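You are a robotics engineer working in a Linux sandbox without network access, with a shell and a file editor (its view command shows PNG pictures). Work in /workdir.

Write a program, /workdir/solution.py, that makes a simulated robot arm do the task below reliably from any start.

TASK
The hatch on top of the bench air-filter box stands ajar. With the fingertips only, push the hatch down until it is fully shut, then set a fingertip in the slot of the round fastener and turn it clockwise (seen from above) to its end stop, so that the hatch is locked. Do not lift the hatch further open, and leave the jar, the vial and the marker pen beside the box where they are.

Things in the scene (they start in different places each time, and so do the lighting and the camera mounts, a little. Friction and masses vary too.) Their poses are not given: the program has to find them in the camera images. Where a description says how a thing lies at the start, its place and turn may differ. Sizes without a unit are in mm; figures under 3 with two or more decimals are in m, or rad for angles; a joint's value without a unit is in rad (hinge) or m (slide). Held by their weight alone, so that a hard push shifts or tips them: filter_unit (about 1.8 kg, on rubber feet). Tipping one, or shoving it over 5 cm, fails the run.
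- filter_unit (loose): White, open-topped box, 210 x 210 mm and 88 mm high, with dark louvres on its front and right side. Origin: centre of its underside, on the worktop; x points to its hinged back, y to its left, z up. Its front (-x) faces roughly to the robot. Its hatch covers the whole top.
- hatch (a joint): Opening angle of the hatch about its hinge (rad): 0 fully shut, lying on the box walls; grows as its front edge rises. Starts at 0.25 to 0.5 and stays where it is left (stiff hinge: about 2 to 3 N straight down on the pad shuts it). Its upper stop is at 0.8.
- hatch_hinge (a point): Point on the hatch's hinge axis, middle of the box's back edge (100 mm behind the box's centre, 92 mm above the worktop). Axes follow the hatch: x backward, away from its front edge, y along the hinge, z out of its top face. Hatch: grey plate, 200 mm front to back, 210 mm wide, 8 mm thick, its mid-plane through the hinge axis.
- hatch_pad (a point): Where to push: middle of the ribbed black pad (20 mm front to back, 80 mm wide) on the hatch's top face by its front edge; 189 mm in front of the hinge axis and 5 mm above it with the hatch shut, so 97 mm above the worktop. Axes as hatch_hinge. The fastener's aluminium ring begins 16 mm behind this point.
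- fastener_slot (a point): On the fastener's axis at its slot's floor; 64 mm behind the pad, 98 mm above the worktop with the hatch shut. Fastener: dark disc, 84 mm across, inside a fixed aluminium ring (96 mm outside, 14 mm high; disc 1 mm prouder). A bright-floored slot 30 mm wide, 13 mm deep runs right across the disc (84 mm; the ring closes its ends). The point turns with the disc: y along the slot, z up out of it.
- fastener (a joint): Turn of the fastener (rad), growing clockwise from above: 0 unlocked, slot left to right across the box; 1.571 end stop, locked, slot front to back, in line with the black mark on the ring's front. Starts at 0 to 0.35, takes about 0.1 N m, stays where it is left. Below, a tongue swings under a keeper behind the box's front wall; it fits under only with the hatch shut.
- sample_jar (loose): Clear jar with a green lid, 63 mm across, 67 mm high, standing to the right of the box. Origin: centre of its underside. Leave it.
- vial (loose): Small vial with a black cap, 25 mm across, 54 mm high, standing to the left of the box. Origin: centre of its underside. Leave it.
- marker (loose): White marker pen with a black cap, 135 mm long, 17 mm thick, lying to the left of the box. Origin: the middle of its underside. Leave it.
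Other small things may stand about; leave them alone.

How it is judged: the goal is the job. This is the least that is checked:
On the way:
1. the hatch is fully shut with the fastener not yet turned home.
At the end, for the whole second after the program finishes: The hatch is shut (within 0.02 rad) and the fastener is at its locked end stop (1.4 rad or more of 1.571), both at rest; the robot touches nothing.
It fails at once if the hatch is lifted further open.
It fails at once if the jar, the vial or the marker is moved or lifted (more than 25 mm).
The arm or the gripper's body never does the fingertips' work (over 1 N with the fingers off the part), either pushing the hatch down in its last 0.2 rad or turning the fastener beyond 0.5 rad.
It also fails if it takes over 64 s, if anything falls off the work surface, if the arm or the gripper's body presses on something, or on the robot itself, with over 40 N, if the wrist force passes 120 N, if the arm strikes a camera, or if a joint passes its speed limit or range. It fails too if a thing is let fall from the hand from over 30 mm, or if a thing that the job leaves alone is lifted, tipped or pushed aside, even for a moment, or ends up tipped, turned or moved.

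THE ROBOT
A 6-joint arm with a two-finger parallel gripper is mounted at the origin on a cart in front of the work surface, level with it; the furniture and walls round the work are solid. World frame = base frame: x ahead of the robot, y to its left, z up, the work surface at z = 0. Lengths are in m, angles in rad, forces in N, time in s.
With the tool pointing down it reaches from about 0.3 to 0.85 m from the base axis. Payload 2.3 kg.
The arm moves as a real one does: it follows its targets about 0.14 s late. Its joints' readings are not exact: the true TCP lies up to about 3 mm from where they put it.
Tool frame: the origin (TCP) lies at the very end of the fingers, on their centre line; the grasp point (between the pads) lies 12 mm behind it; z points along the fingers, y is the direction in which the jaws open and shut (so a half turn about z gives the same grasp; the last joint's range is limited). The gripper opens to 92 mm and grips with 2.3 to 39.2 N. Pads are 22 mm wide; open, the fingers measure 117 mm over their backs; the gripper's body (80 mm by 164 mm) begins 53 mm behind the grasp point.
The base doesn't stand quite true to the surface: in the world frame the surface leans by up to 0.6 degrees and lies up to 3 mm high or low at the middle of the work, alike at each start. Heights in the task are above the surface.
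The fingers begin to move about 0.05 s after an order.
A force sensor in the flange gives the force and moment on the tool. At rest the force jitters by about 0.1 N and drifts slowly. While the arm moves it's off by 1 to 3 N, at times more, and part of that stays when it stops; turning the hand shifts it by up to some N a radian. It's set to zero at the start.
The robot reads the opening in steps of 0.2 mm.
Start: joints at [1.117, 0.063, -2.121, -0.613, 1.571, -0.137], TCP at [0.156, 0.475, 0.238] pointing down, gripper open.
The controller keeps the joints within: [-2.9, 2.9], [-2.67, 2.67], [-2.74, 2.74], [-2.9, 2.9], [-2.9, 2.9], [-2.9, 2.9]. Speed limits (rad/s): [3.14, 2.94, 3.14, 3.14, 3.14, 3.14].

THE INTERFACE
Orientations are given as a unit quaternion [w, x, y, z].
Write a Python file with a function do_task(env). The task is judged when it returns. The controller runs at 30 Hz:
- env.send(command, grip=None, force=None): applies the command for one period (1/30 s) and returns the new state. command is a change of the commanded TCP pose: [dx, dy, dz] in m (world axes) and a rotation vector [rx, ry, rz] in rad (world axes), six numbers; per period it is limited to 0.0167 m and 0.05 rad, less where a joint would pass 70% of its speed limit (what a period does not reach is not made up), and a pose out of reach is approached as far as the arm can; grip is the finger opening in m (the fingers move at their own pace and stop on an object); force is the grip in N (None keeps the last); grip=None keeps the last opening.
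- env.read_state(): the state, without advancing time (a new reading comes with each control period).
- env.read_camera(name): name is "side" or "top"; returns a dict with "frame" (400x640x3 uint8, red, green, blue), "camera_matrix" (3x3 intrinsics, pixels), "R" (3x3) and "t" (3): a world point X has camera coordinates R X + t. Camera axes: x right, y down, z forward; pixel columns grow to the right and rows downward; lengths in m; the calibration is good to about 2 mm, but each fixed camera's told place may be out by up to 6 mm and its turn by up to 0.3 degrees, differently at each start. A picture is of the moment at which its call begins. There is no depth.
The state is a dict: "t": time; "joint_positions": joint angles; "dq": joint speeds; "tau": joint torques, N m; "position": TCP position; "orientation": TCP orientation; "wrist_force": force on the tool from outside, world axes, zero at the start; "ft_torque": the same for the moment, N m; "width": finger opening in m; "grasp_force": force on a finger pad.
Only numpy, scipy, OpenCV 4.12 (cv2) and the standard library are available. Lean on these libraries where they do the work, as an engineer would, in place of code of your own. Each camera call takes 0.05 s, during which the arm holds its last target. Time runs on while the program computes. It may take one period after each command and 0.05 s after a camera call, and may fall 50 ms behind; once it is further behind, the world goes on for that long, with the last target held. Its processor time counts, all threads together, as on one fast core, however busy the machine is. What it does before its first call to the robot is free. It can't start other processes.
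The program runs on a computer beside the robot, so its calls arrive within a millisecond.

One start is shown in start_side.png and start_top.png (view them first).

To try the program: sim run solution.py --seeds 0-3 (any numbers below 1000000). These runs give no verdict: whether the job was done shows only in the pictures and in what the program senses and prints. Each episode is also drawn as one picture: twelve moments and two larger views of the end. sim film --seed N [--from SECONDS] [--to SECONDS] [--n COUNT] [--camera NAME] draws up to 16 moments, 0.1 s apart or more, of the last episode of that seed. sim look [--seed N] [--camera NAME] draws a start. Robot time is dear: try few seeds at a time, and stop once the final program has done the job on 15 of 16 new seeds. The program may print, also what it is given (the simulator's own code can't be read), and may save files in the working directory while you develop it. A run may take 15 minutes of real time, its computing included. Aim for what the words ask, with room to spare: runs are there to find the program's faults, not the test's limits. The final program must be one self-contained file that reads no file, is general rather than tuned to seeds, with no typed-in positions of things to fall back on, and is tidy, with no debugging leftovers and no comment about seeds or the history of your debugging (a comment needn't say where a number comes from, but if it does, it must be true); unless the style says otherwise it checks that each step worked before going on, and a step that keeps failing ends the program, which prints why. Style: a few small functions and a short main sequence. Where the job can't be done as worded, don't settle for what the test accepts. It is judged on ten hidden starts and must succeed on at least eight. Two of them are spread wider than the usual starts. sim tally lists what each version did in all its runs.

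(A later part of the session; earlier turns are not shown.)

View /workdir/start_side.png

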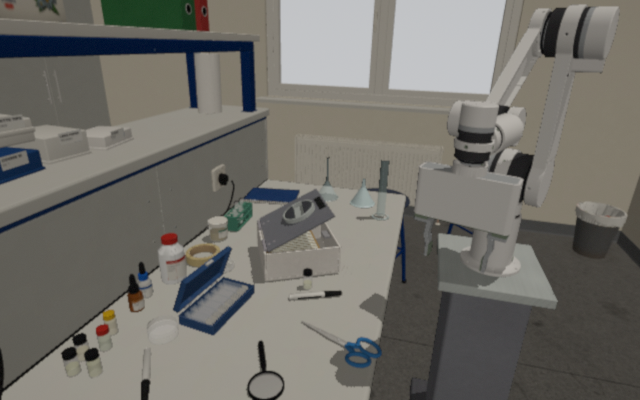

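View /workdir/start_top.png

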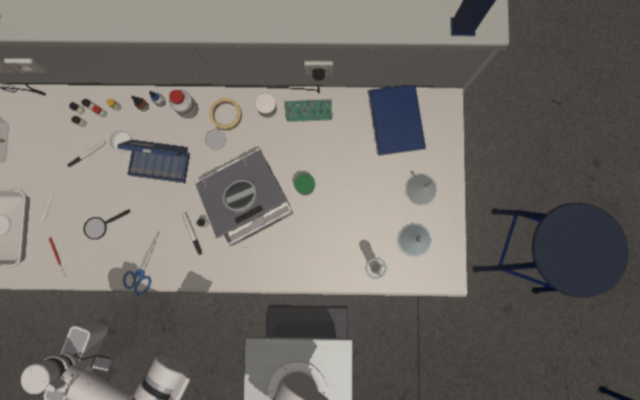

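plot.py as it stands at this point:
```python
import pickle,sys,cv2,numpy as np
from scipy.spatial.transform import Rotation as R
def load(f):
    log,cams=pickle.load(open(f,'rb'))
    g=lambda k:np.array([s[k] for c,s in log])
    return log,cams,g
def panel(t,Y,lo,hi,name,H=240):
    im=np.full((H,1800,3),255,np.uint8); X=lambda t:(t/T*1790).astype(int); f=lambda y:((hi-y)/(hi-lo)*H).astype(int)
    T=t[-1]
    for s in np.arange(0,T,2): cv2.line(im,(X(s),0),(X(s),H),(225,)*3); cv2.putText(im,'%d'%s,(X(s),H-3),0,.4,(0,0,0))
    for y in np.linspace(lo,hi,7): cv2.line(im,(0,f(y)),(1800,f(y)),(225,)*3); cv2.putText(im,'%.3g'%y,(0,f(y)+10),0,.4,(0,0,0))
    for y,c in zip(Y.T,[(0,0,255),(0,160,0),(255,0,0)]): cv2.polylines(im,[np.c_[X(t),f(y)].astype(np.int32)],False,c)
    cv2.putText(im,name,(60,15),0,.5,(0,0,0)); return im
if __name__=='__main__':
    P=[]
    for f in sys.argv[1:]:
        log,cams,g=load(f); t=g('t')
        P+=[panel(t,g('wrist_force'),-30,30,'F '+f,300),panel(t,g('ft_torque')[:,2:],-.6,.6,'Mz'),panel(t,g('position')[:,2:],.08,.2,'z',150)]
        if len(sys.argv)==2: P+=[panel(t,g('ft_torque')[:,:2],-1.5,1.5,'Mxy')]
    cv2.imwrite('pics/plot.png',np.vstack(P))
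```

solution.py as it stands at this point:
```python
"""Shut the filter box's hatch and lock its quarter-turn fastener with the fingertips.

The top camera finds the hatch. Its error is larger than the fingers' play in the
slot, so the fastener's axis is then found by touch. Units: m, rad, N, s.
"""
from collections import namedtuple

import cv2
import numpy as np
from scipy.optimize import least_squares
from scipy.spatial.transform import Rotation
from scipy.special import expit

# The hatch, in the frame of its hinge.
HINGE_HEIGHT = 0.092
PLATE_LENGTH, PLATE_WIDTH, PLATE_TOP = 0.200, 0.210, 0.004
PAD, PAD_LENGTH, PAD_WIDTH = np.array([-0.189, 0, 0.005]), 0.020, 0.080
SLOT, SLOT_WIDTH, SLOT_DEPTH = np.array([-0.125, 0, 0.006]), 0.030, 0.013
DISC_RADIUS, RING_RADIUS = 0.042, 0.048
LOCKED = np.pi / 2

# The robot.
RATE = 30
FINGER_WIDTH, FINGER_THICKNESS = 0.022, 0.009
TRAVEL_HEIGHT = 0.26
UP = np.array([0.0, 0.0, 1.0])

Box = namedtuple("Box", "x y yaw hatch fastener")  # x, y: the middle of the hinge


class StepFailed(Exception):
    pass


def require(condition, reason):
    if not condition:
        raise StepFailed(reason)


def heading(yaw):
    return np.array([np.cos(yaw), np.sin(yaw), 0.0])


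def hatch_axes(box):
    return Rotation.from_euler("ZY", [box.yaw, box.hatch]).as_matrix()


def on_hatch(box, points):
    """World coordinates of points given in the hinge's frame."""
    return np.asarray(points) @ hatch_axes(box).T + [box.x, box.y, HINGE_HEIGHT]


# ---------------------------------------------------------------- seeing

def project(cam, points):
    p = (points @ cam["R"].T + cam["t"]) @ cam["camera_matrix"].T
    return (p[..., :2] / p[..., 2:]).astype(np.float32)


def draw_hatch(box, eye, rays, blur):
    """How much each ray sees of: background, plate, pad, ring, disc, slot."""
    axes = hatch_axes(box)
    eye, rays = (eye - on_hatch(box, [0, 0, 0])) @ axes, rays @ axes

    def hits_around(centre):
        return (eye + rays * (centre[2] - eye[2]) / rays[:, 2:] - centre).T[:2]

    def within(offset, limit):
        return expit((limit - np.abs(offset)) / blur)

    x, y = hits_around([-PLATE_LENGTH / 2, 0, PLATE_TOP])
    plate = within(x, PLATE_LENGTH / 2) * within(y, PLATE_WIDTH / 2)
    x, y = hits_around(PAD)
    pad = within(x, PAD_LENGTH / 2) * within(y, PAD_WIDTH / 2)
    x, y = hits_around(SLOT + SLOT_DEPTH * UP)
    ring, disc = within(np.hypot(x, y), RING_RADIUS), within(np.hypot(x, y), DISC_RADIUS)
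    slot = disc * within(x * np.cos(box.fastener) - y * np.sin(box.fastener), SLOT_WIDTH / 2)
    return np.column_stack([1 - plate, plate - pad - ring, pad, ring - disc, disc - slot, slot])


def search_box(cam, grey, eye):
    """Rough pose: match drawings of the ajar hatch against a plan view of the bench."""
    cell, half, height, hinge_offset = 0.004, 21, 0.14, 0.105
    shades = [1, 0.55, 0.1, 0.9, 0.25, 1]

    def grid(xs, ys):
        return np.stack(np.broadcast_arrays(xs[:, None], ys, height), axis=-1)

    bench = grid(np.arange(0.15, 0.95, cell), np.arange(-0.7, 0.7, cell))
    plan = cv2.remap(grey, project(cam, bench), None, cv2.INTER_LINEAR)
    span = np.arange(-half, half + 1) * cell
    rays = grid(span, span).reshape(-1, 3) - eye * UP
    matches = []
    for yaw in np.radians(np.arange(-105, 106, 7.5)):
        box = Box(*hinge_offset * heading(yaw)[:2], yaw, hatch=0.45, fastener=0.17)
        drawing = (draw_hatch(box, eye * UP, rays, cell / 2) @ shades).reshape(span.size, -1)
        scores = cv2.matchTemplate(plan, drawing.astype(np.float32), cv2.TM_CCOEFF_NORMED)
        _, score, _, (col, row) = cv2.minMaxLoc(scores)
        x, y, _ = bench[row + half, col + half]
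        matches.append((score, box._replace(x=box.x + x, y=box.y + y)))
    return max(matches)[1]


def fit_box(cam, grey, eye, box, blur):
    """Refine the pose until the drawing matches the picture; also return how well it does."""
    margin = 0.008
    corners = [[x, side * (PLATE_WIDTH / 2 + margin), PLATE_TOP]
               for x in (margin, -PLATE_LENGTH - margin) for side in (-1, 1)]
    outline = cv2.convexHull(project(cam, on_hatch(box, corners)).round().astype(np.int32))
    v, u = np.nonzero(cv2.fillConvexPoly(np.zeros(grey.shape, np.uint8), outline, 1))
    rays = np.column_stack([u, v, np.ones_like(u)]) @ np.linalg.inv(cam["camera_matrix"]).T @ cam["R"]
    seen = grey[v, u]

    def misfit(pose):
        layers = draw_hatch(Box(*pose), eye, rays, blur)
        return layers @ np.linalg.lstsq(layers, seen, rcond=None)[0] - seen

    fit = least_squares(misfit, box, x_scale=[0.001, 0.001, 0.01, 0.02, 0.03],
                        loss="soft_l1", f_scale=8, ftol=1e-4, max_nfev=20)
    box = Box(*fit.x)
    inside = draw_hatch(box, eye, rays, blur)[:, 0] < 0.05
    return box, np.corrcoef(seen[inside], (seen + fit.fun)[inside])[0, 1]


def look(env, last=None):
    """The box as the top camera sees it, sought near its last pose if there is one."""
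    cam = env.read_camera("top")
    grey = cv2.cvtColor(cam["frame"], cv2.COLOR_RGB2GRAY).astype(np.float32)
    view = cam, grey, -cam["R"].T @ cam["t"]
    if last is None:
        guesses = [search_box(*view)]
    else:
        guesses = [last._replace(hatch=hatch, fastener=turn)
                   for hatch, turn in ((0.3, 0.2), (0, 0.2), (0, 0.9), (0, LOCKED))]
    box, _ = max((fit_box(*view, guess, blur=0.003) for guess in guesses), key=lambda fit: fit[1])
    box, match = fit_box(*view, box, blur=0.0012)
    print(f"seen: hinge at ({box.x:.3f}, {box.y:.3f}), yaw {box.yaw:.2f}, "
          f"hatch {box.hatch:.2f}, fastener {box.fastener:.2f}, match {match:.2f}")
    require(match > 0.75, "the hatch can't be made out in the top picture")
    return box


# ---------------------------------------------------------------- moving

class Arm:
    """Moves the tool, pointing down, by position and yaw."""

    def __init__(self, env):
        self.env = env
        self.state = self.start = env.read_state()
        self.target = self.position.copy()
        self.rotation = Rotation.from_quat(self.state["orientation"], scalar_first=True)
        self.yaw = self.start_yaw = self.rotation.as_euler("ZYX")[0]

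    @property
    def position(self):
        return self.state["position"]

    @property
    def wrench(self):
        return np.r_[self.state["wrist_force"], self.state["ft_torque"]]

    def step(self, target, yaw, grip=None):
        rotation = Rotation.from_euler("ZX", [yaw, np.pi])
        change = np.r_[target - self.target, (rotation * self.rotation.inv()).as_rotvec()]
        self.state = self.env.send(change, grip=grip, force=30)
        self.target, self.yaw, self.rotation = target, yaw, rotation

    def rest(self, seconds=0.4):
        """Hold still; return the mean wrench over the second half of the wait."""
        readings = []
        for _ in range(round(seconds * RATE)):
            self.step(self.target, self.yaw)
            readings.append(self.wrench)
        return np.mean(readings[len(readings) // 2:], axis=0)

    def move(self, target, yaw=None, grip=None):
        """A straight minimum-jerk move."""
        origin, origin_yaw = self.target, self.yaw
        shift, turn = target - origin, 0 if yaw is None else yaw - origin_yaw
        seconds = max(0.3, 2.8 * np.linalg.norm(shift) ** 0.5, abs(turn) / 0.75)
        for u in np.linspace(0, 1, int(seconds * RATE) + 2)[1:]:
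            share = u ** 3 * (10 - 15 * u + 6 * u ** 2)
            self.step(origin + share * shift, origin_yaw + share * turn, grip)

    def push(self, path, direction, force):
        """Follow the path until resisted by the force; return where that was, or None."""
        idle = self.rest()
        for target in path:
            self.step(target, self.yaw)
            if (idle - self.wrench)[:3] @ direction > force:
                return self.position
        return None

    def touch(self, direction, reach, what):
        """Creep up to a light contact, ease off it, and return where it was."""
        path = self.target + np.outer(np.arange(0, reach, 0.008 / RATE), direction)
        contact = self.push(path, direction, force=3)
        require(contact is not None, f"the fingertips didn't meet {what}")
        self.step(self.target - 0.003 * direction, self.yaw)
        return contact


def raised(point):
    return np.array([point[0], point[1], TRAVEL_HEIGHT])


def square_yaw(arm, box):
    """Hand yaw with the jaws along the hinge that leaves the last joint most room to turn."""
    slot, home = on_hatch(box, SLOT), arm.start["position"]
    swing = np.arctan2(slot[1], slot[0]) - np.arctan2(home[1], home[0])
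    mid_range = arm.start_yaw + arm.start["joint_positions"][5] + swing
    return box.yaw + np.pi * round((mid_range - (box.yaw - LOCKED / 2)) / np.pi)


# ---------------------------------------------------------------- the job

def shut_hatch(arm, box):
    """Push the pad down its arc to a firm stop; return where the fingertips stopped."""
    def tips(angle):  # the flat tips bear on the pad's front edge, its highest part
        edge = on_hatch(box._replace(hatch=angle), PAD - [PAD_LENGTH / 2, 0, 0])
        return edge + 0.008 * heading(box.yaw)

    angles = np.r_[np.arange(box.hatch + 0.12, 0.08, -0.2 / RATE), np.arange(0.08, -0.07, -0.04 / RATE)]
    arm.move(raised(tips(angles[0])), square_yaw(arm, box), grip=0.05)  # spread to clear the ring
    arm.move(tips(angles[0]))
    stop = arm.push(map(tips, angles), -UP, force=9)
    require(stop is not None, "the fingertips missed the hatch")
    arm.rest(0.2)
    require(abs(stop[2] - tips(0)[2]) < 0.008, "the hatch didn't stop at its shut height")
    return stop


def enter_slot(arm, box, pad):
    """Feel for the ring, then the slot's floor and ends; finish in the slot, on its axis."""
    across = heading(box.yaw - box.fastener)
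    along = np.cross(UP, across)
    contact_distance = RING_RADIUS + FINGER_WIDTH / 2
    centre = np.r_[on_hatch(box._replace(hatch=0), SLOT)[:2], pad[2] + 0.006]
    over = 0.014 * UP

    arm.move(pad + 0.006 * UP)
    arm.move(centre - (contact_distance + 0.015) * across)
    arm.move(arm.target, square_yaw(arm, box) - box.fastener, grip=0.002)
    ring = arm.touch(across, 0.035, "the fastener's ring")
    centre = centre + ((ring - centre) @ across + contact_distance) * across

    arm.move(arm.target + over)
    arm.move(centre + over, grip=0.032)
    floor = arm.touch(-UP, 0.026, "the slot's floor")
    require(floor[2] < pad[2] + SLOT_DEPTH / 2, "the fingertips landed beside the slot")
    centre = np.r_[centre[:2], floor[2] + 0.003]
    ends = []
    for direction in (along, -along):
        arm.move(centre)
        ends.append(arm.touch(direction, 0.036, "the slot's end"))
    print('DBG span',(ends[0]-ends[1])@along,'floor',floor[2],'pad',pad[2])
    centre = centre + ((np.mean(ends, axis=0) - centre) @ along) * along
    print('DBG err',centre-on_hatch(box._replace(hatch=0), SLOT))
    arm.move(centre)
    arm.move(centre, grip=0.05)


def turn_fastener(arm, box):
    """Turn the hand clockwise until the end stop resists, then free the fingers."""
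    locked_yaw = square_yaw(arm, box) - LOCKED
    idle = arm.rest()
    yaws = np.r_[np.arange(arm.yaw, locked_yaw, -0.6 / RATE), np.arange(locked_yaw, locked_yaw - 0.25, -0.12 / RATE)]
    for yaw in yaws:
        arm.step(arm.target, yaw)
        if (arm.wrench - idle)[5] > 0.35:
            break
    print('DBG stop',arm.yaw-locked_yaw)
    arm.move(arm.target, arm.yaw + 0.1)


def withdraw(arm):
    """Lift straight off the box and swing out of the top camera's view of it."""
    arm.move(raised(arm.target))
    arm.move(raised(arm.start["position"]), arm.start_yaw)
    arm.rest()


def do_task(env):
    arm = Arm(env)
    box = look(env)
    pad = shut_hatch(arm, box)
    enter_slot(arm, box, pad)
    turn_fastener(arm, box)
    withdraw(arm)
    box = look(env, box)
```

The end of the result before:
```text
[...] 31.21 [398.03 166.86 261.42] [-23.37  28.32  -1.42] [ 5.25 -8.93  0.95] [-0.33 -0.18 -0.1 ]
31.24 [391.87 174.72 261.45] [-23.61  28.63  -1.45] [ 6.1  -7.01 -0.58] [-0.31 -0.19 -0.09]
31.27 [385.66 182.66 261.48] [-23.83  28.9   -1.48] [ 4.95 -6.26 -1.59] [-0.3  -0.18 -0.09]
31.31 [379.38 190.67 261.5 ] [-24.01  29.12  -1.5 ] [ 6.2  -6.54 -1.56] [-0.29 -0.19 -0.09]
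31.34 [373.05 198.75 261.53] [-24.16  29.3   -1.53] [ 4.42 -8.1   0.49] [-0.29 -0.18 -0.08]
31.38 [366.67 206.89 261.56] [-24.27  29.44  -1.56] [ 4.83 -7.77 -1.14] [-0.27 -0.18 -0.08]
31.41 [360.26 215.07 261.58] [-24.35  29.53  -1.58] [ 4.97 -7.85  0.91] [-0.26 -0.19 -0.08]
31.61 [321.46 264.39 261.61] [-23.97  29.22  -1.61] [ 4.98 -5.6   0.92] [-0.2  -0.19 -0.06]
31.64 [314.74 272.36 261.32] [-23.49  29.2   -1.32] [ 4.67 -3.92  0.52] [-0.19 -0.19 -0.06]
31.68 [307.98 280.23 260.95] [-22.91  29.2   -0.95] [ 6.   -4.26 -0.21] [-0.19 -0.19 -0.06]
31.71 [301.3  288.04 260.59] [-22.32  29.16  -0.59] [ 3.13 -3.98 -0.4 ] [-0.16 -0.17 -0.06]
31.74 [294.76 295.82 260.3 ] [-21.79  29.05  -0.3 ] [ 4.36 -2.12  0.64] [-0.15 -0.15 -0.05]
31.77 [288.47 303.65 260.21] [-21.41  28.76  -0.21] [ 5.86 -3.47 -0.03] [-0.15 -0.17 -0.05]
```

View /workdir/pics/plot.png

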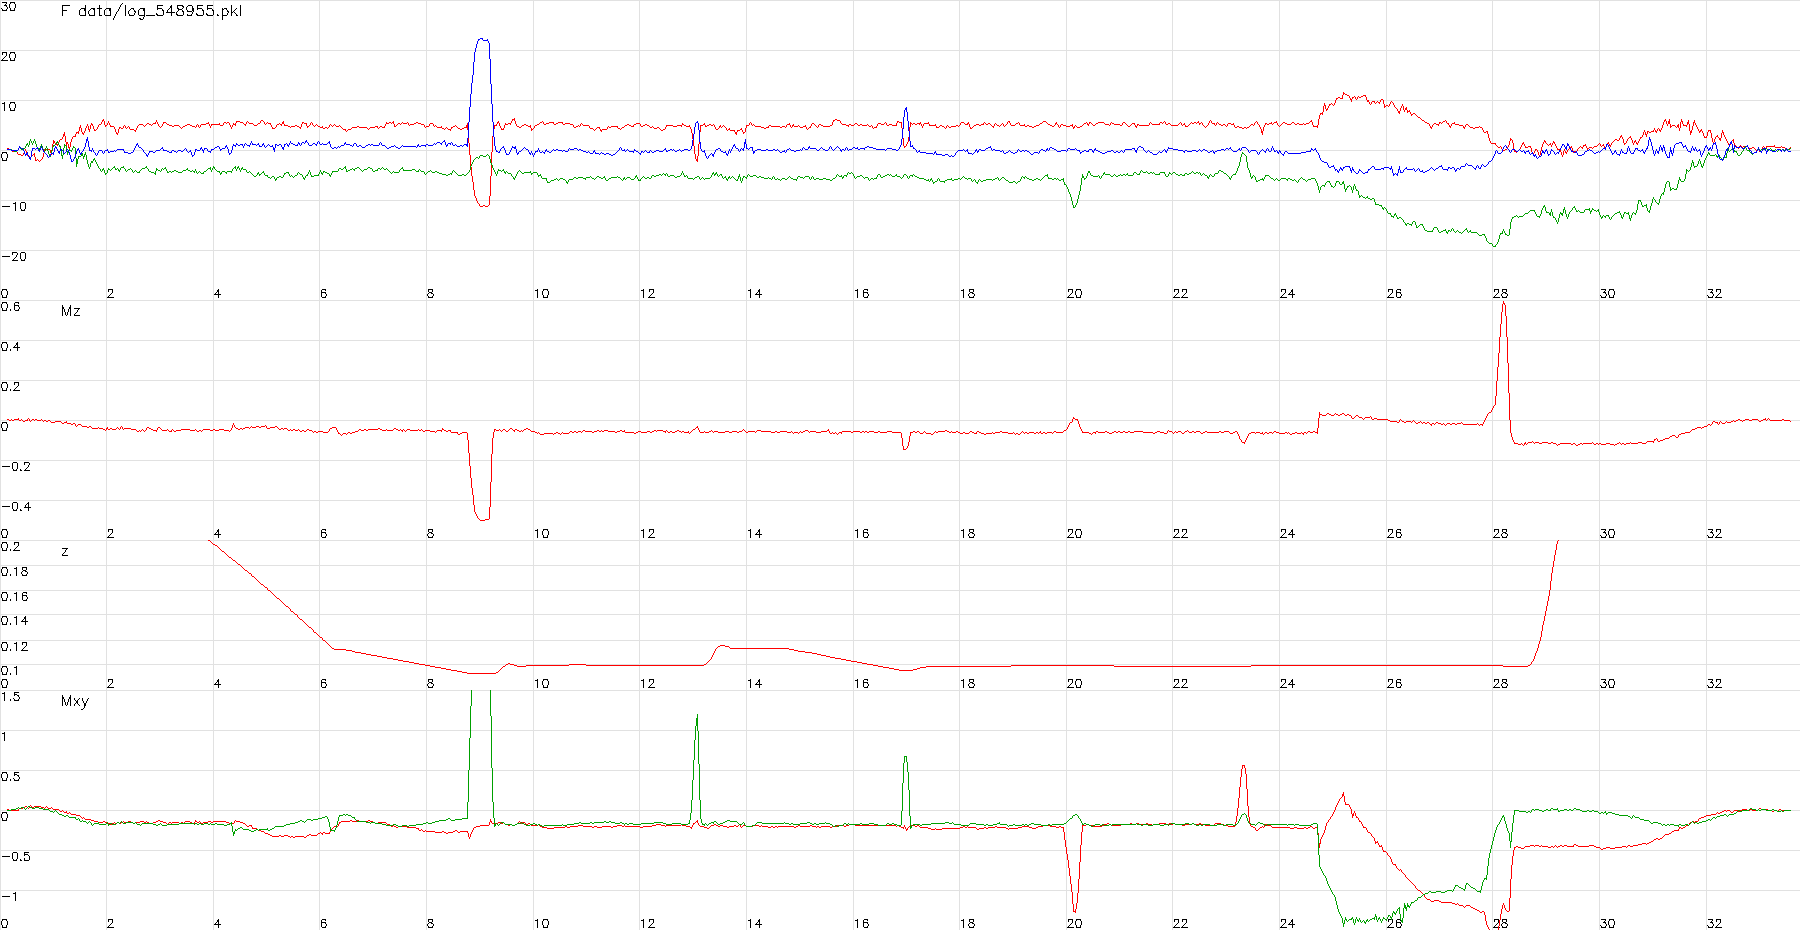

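```bash
cd /workdir; python3 - <<'E'
s=open('solution.py').read()
s=s[:s.index('# ---------------------------------------------------------------- moving')]
s=s.replace('''TRAVEL_HEIGHT = 0.26
''','''TRAVEL_HEIGHT = 0.28
CREEP_SPEED = 0.008
ATTEMPTS, LATEST_RETRY = 3, 33.0  # a retry begun later would overrun the time limit
''')
s+='''# ---------------------------------------------------------------- moving

class Arm:
    """Moves the tool, pointing down, by position and yaw."""

    def __init__(self, env):
        self.env = env
        self.state = self.start = env.read_state()
        self.target = self.position.copy()
        self.rotation = Rotation.from_quat(self.state["orientation"], scalar_first=True)
        self.yaw = self.start_yaw = self.rotation.as_euler("ZYX")[0]

    @property
    def position(self):
        return self.state["position"]

    @property
    def wrench(self):
        return np.r_[self.state["wrist_force"], self.state["ft_torque"]]

    def step(self, target, yaw, grip=None):
        rotation = Rotation.from_euler("ZX", [yaw, np.pi])
        change = np.r_[target - self.target, (rotation * self.rotation.inv()).as_rotvec()]
        self.state = self.env.send(change, grip=grip, force=30)
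        self.target, self.yaw, self.rotation = target, yaw, rotation

    def settle(self):
        """Let the arm catch up with its target; return the wrench at rest."""
        readings = []
        for _ in range(9):
            self.step(self.target, self.yaw)
            readings.append(self.wrench)
        return np.mean(readings[-4:], axis=0)

    def move(self, target, yaw=None, grip=None):
        """A straight minimum-jerk move, slow enough for the controller not to clip it."""
        origin, origin_yaw = self.target, self.yaw
        shift, turn = target - origin, 0 if yaw is None else yaw - origin_yaw
        distance = np.linalg.norm(shift)
        seconds = max(0.25, 2.5 * distance ** 0.5, distance / 0.25, abs(turn) / 0.7)
        for u in np.linspace(0, 1, int(seconds * RATE) + 2)[1:]:
            share = u ** 3 * (10 - 15 * u + 6 * u ** 2)
            self.step(origin + share * shift, origin_yaw + share * turn, grip)

    def push(self, path, direction, force, what):
        """Follow the path until resisted by the force, ease off, and return where that was."""
        idle = self.settle()
        for target in path:
            self.step(target, self.yaw)
            if (idle - self.wrench)[:3] @ direction > force:
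                contact = self.position
                self.step(target - 0.003 * direction, self.yaw)
                return contact
        raise StepFailed(f"the fingertips didn't meet {what}")

    def touch(self, direction, reach, what):
        """Creep straight up to a light contact and return where it was."""
        path = self.target + np.outer(ramp(0, reach, CREEP_SPEED), direction)
        return self.push(path, direction, 3, what)


def ramp(start, end, speed):
    """One value per control period, from start towards end."""
    return np.arange(start, end, np.copysign(speed / RATE, end - start))


def raised(point):
    return np.array([point[0], point[1], TRAVEL_HEIGHT])


def square_yaw(arm, box):
    """Hand yaw with the jaws along the hinge that leaves the last joint most room to turn."""
    slot, home = on_hatch(box, SLOT), arm.start["position"]
    swing = np.arctan2(slot[1], slot[0]) - np.arctan2(home[1], home[0])
    mid_range = arm.start_yaw + arm.start["joint_positions"][5] + swing
    return box.yaw + np.pi * round((mid_range - (box.yaw - LOCKED / 2)) / np.pi)


def withdraw(arm):
    """Lift straight off the box and swing out of the top camera's view of it."""
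    arm.move(raised(arm.target))
    arm.move(raised(arm.start["position"]), arm.start_yaw)
    arm.settle()


# ---------------------------------------------------------------- the job

def shut_hatch(arm, box):
    """Push the pad down its arc to a firm stop; return the fingertips' height there."""
    def tips(angle):  # the flat tips bear on the pad's front edge, its highest part
        edge = on_hatch(box._replace(hatch=angle), PAD - [PAD_LENGTH / 2, 0, 0])
        return edge + 0.008 * heading(box.yaw)

    angles = np.r_[ramp(max(box.hatch, 0) + 0.12, 0.04, 0.2), ramp(0.04, -0.07, 0.04)]
    arm.move(raised(tips(angles[0])), square_yaw(arm, box), grip=0.056)  # spread clear of the ring
    arm.move(tips(angles[0]))
    height = arm.push(map(tips, angles), -UP, 8, "a firm stop under the hatch")[2]
    require(height < tips(0)[2] + 0.006, "the hatch stopped above its shut height")
    return height


def feel_ring(arm, box, pad_height):
    """Touch the ring square to the slot; return a point over the slot's centre line."""
    across = heading(box.yaw - box.fastener)
    contact_distance = RING_RADIUS + FINGER_WIDTH / 2
    centre = np.r_[on_hatch(box._replace(hatch=0), SLOT)[:2], pad_height + 0.006]
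    arm.move(np.r_[arm.target[:2], centre[2]])
    arm.move(centre - (contact_distance + 0.015) * across, square_yaw(arm, box) - box.fastener)
    arm.move(arm.target, grip=0.002)
    contact = arm.touch(across, 0.035, "the fastener's ring")
    arm.move(arm.target + SLOT_DEPTH * UP)
    return centre + ((contact - centre) @ across + contact_distance) * across + SLOT_DEPTH * UP


def enter_slot(arm, box, above, pad_height):
    """Set the fingertips in the slot, centre them between its ends and spread them."""
    along = heading(box.yaw - box.fastener + np.pi / 2)
    opening = 0.034
    play = 2 * np.sqrt(DISC_RADIUS ** 2 - (FINGER_WIDTH / 2) ** 2) - opening - 2 * FINGER_THICKNESS
    arm.move(above, grip=opening)
    floor = arm.touch(-UP, 0.026, "the slot's floor")[2]
    require(floor < pad_height + SLOT_DEPTH / 2, "the fingertips landed beside the slot")
    inside = np.r_[above[:2], floor + 0.003]
    arm.move(inside)
    left = arm.touch(along, play + 0.008, "the slot's left end")
    arm.move(arm.target - (play - 0.006) * along)
    right = arm.touch(-along, 0.016, "the slot's right end")
    arm.move(inside + (((left + right) / 2 - inside) @ along) * along)
    arm.move(arm.target, grip=0.05)


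def turn_fastener(arm, box):
    """Turn the hand clockwise until the end stop resists, then unload the fingers."""
    locked_yaw = square_yaw(arm, box) - LOCKED
    idle, stopped = arm.settle(), False
    # The fingers' play in the slot makes the fastener trail the hand.
    for yaw in np.r_[ramp(arm.yaw, locked_yaw, 0.7), ramp(locked_yaw, locked_yaw - 0.3, 0.12)]:
        arm.step(arm.target, yaw)
        stopped = (arm.wrench - idle)[5] > 0.35
        if stopped:
            break
    arm.move(arm.target, yaw + 0.07)
    require(stopped, "the fastener's end stop wasn't felt")
    require(yaw < locked_yaw, "the fastener jammed short of its end stop")


def do_task(env):
    arm, box = Arm(env), None
    for _ in range(ATTEMPTS):
        try:
            box = look(env, box)
            pad_height = shut_hatch(arm, box)
            above = feel_ring(arm, box, pad_height)
            enter_slot(arm, box, above, pad_height)
            turn_fastener(arm, box)
            withdraw(arm)
            box = look(env, box)
            require(box.hatch < 0.15 and box.fastener > LOCKED - 0.1, "the hatch doesn't look locked")
            print("The hatch is shut and locked.")
            return
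        except StepFailed as failure:
            print(f"Attempt failed: {failure}.")
            withdraw(arm)
        if arm.state["t"] > LATEST_RETRY:
            break
    print("Giving up: no attempts or time left.")
'''
open('solution.py','w').write(s)
E
cat solution.py tail.txt > dev.py; sim run dev.py --seeds 1,2,7 | tee out.txt; python3 plot.py $(grep -o 'data/log.*pkl' out.txt)
```

View /workdir/pics/plot.png

```text
seed 1: ran (55.07 s, 0.63 s of it while the program computed)
  peaks (forces smoothed over 0.04 s; joint_speed as a share of its limit): {'wrist_N': 18.1, 'joint_speed': 0.47}
  printed:
    seen: hinge at (0.602, 0.189), yaw 0.30, hatch 0.31, fastener 0.14, match 0.95
    seen: hinge at (0.603, 0.188), yaw 0.31, hatch 0.07, fastener -1.58, match 0.97
    Attempt failed: the hatch doesn't look locked.
    seen: hinge at (0.603, 0.188), yaw 0.31, hatch 0.07, fastener -1.58, match 0.97
    Attempt failed: the fastener jammed short of its end stop.
    Giving up: no attempts or time left.
    data/log_612005.pkl
seed 2: ran (32.46 s, 0.34 s of it while the program computed)
  peaks (forces smoothed over 0.04 s; joint_speed as a share of its limit): {'wrist_N': 21.13, 'joint_speed': 0.44}
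  printed:
    seen: hinge at (0.560, -0.182), yaw -0.43, hatch 0.53, fastener 0.25, match 0.93
    seen: hinge at (0.565, -0.185), yaw -0.43, hatch -0.03, fastener 1.56, match 0.96
    The hatch is shut and locked.
    data/log_493263.pkl
seed 7: ran (33.65 s, 0.27 s of it while the program computed)
  peaks (forces smoothed over 0.04 s; joint_speed as a share of its limit): {'wrist_N': 15.56, 'joint_speed': 0.36}
  printed:
    seen: hinge at (0.673, -0.097), yaw -0.78, hatch 0.52, fastener 0.29, match 0.93
    seen: hinge at (0.676, -0.101), yaw -0.79, hatch -0.00, fastener 1.55, match 0.98
    The hatch is shut and locked.
    data/log_834187.pkl
seed 1 drawn, picture: /workdir/pics/film_13_1.png
seed 2 drawn, picture: /workdir/pics/film_13_2.png
seed 7 drawn, picture: /workdir/pics/film_13_7.png
3 run
```

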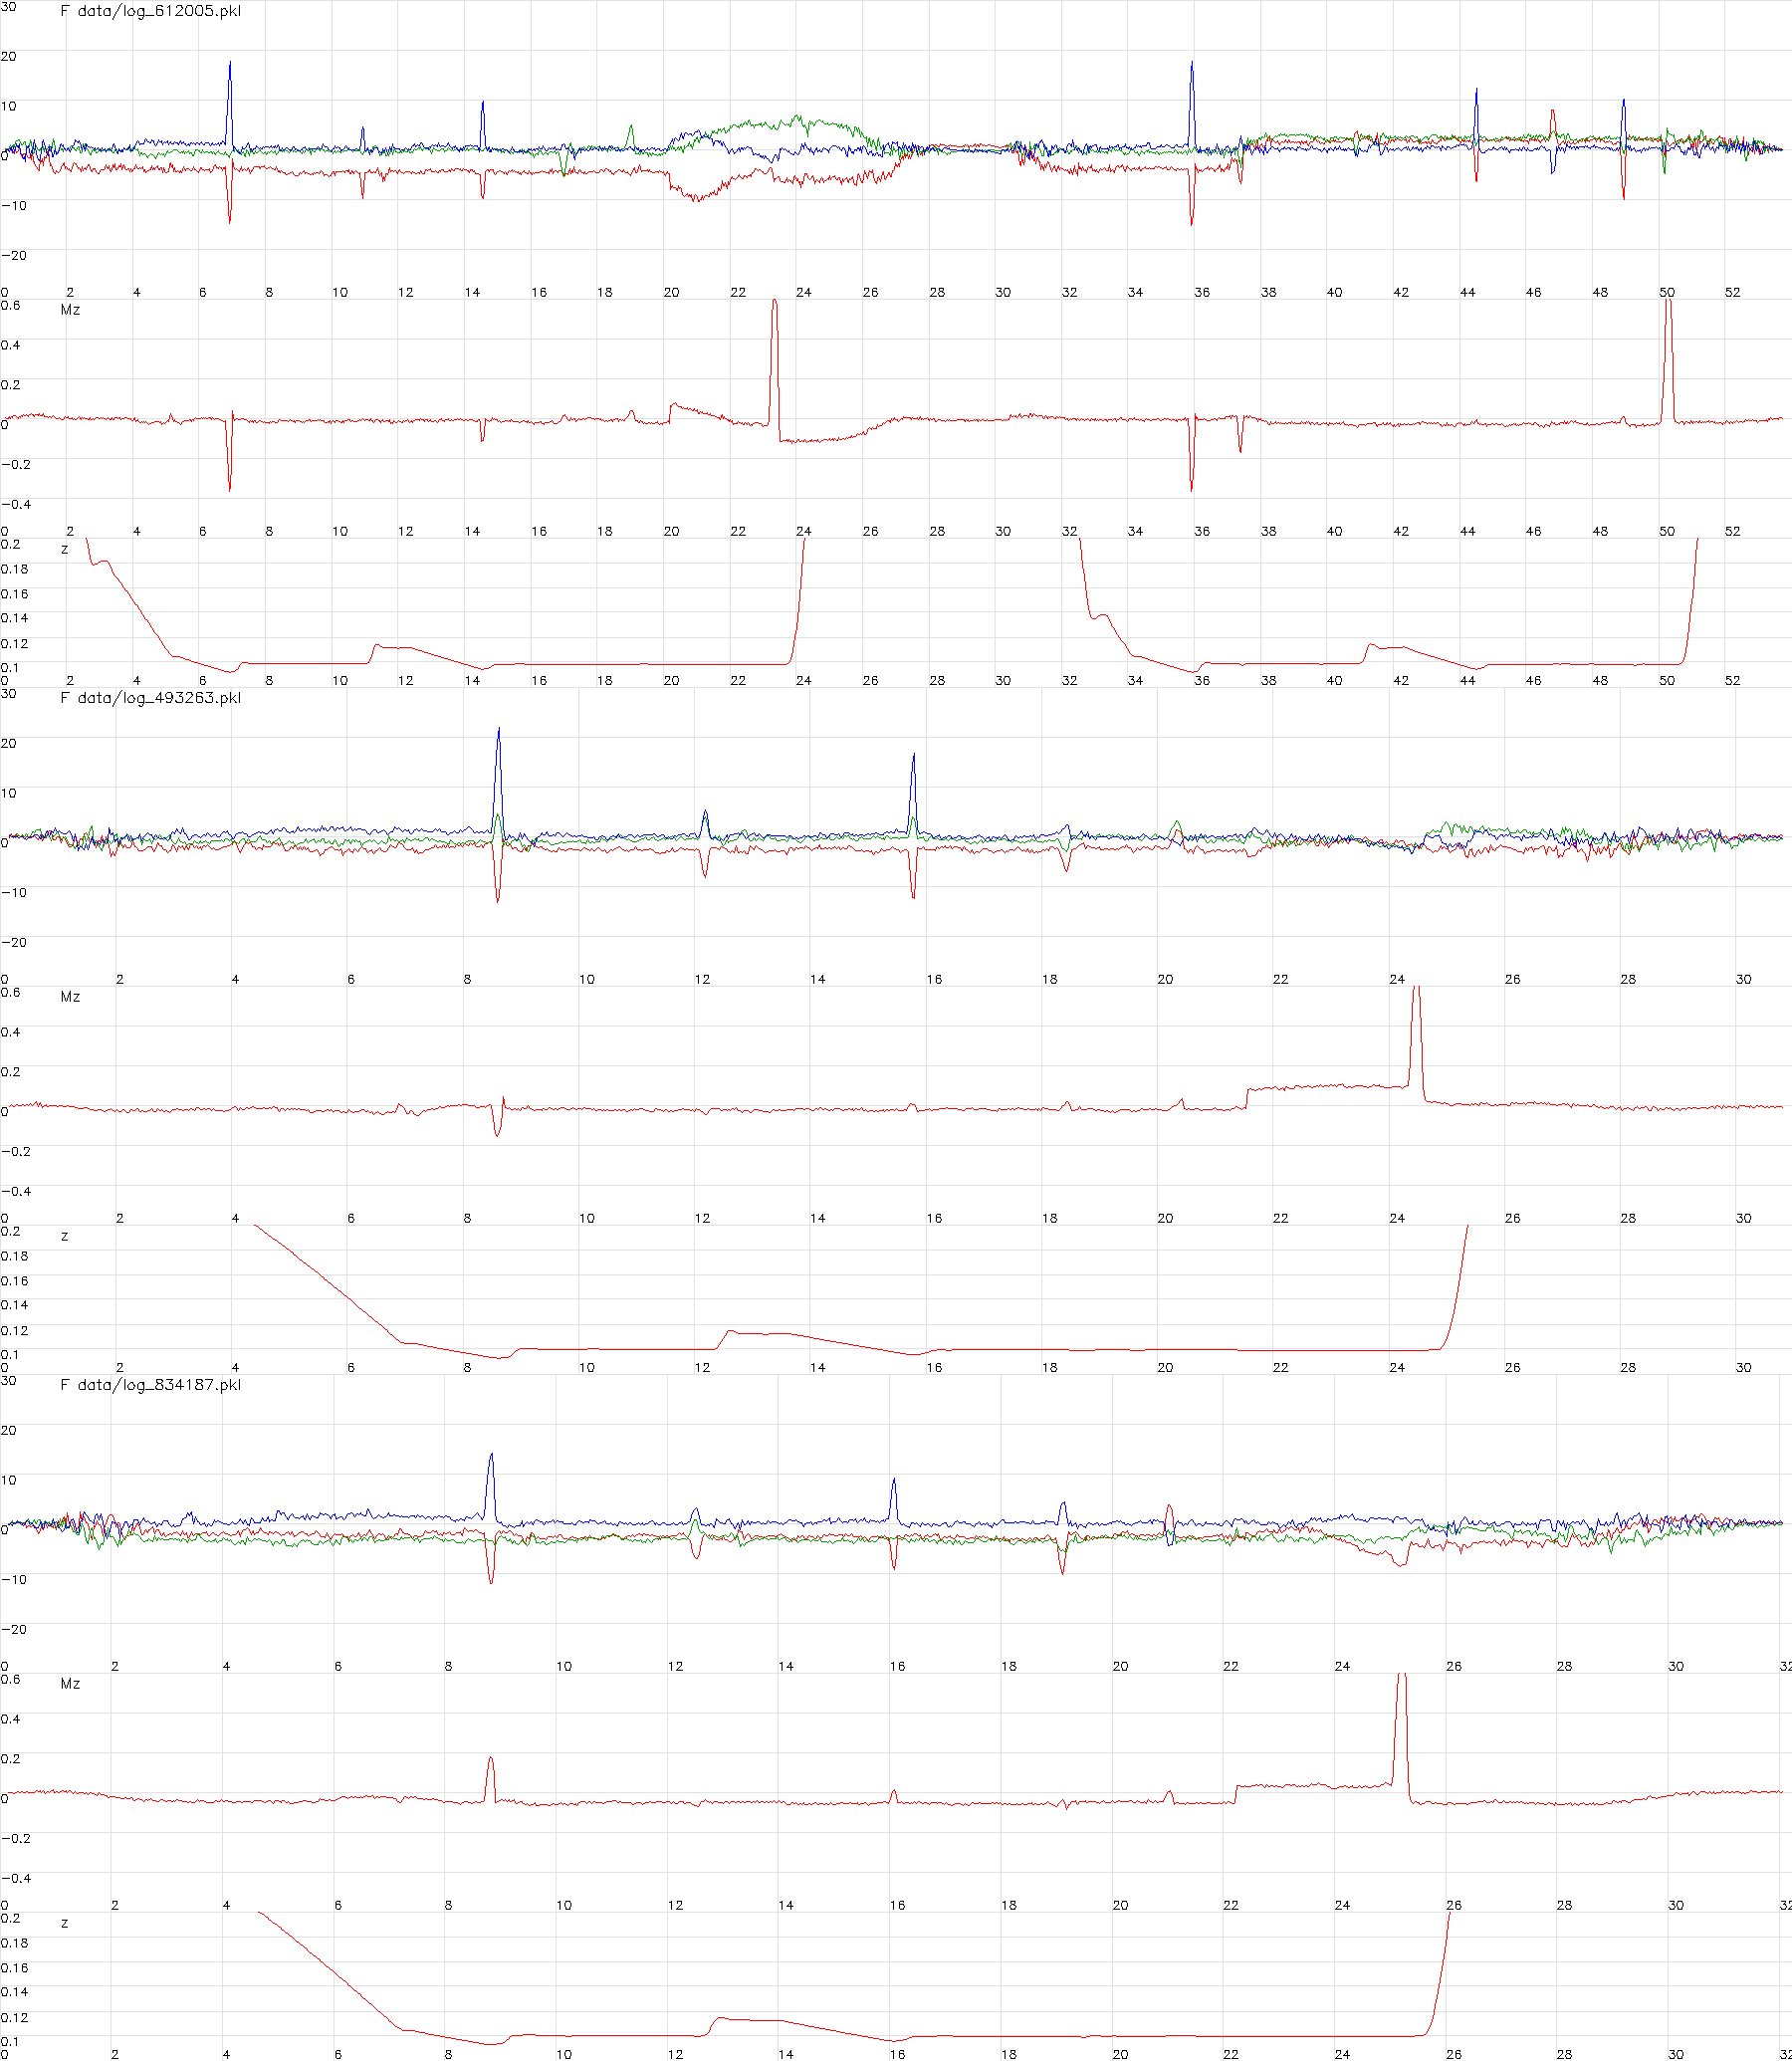

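```bash
cd /workdir; cat > bias.py <<'E'
import pickle,cv2,numpy as np,solution as S
from solution import *
np.set_printoptions(suppress=True,precision=3,linewidth=200)
L={0:'548955',1:'612005',2:'493263',7:'834187'}
class E:
    def __init__(s,c): s.c=c
    def read_camera(s,n): return s.c
def mk(mode):
  def draw_hatch(box, eye, rays, blur):
    axes = hatch_axes(box)
    eye, rays = (eye - on_hatch(box, [0, 0, 0])) @ axes, rays @ axes
    def hits_around(centre): return (eye + rays * (centre[2] - eye[2]) / rays[:, 2:] - centre).T[:2]
    def within(offset, limit): return expit((limit - np.abs(offset)) / blur)
    x, y = hits_around([-PLATE_LENGTH / 2, 0, PLATE_TOP])
    plate = within(x, PLATE_LENGTH / 2) * within(y, PLATE_WIDTH / 2)
    if mode&1: plate = within(x+.002, PLATE_LENGTH / 2-.002) * within(y, PLATE_WIDTH / 2)
    ex=[]
    if mode&2: ex=[(1-plate)*m for m in (x>abs(y),-x>abs(y),y>abs(x))]
    x, y = hits_around(PAD)
    pad = within(x, PAD_LENGTH / 2) * within(y, PAD_WIDTH / 2)
    x, y = hits_around(SLOT + SLOT_DEPTH * UP)
    ring, disc = within(np.hypot(x, y), RING_RADIUS), within(np.hypot(x, y), DISC_RADIUS)
    slot = disc * within(x * np.cos(box.fastener) - y * np.sin(box.fastener), SLOT_WIDTH / 2)
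    return np.column_stack([1 - plate, plate - pad - ring, pad, ring - disc, disc - slot, slot]+ex)
  return draw_hatch
S.print=lambda *a:0
orig=S.draw_hatch;T=[]
for i,n in L.items():
    log,cams=pickle.load(open(f'data/log_{n}.pkl','rb'))
    S.draw_hatch=orig; b0=look(E(cams[0]))
    for m in range(4):
        S.draw_hatch=mk(m); a=look(E(cams[0]),b0); b=look(E(cams[1]),b0)
        print(i,m,np.array(a),np.array(b),((on_hatch(b._replace(hatch=0),SLOT)-on_hatch(a._replace(hatch=0),SLOT))@hatch_axes(b._replace(hatch=0))*1000).round(1))
    k=cams[-1]; k0=pickle.load(open(f'data/s{i}.pkl','rb'))[1]['side']
    u,v=project(k,on_hatch(b,SLOT)).astype(int)
    T.append(np.vstack([cv2.resize(f[v-40:v+60,u-60:u+60,::-1],None,fx=3,fy=3,interpolation=cv2.INTER_CUBIC) for f in (k['frame'],(128+3*(k['frame'].astype(int)-k0['frame'])).clip(0,255).astype(np.uint8))]))
cv2.imwrite('pics/diff.png',np.hstack(T))
E
python3 bias.py
```

View /workdir/pics/diff.png

```text
0 0 [0.65  0.019 0.193 0.506 0.198] [0.652 0.019 0.175 0.029 1.562] [2.3 1.2 0. ]
Traceback (most recent call last):
  File "/workdir/bias.py", line 32, in <module>
    S.draw_hatch=mk(m); a=look(E(cams[0]),b0); b=look(E(cams[1]),b0)
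                          ~~~~^^^^^^^^^^^^^^^
  File "/workdir/solution.py", line 141, in look
    require(match > 0.75, "the hatch can't be made out in the top picture")
    ~~~~~~~^^^^^^^^^^^^^^^^^^^^^^^^^^^^^^^^^^^^^^^^^^^^^^^^^^^^^^^^^^^^^^^^
  File "/workdir/solution.py", line 39, in require
    raise StepFailed(reason)
solution.StepFailed: the hatch can't be made out in the top picture
```

```text
The path /workdir/pics/diff.png does not exist. Please provide a valid path.
```

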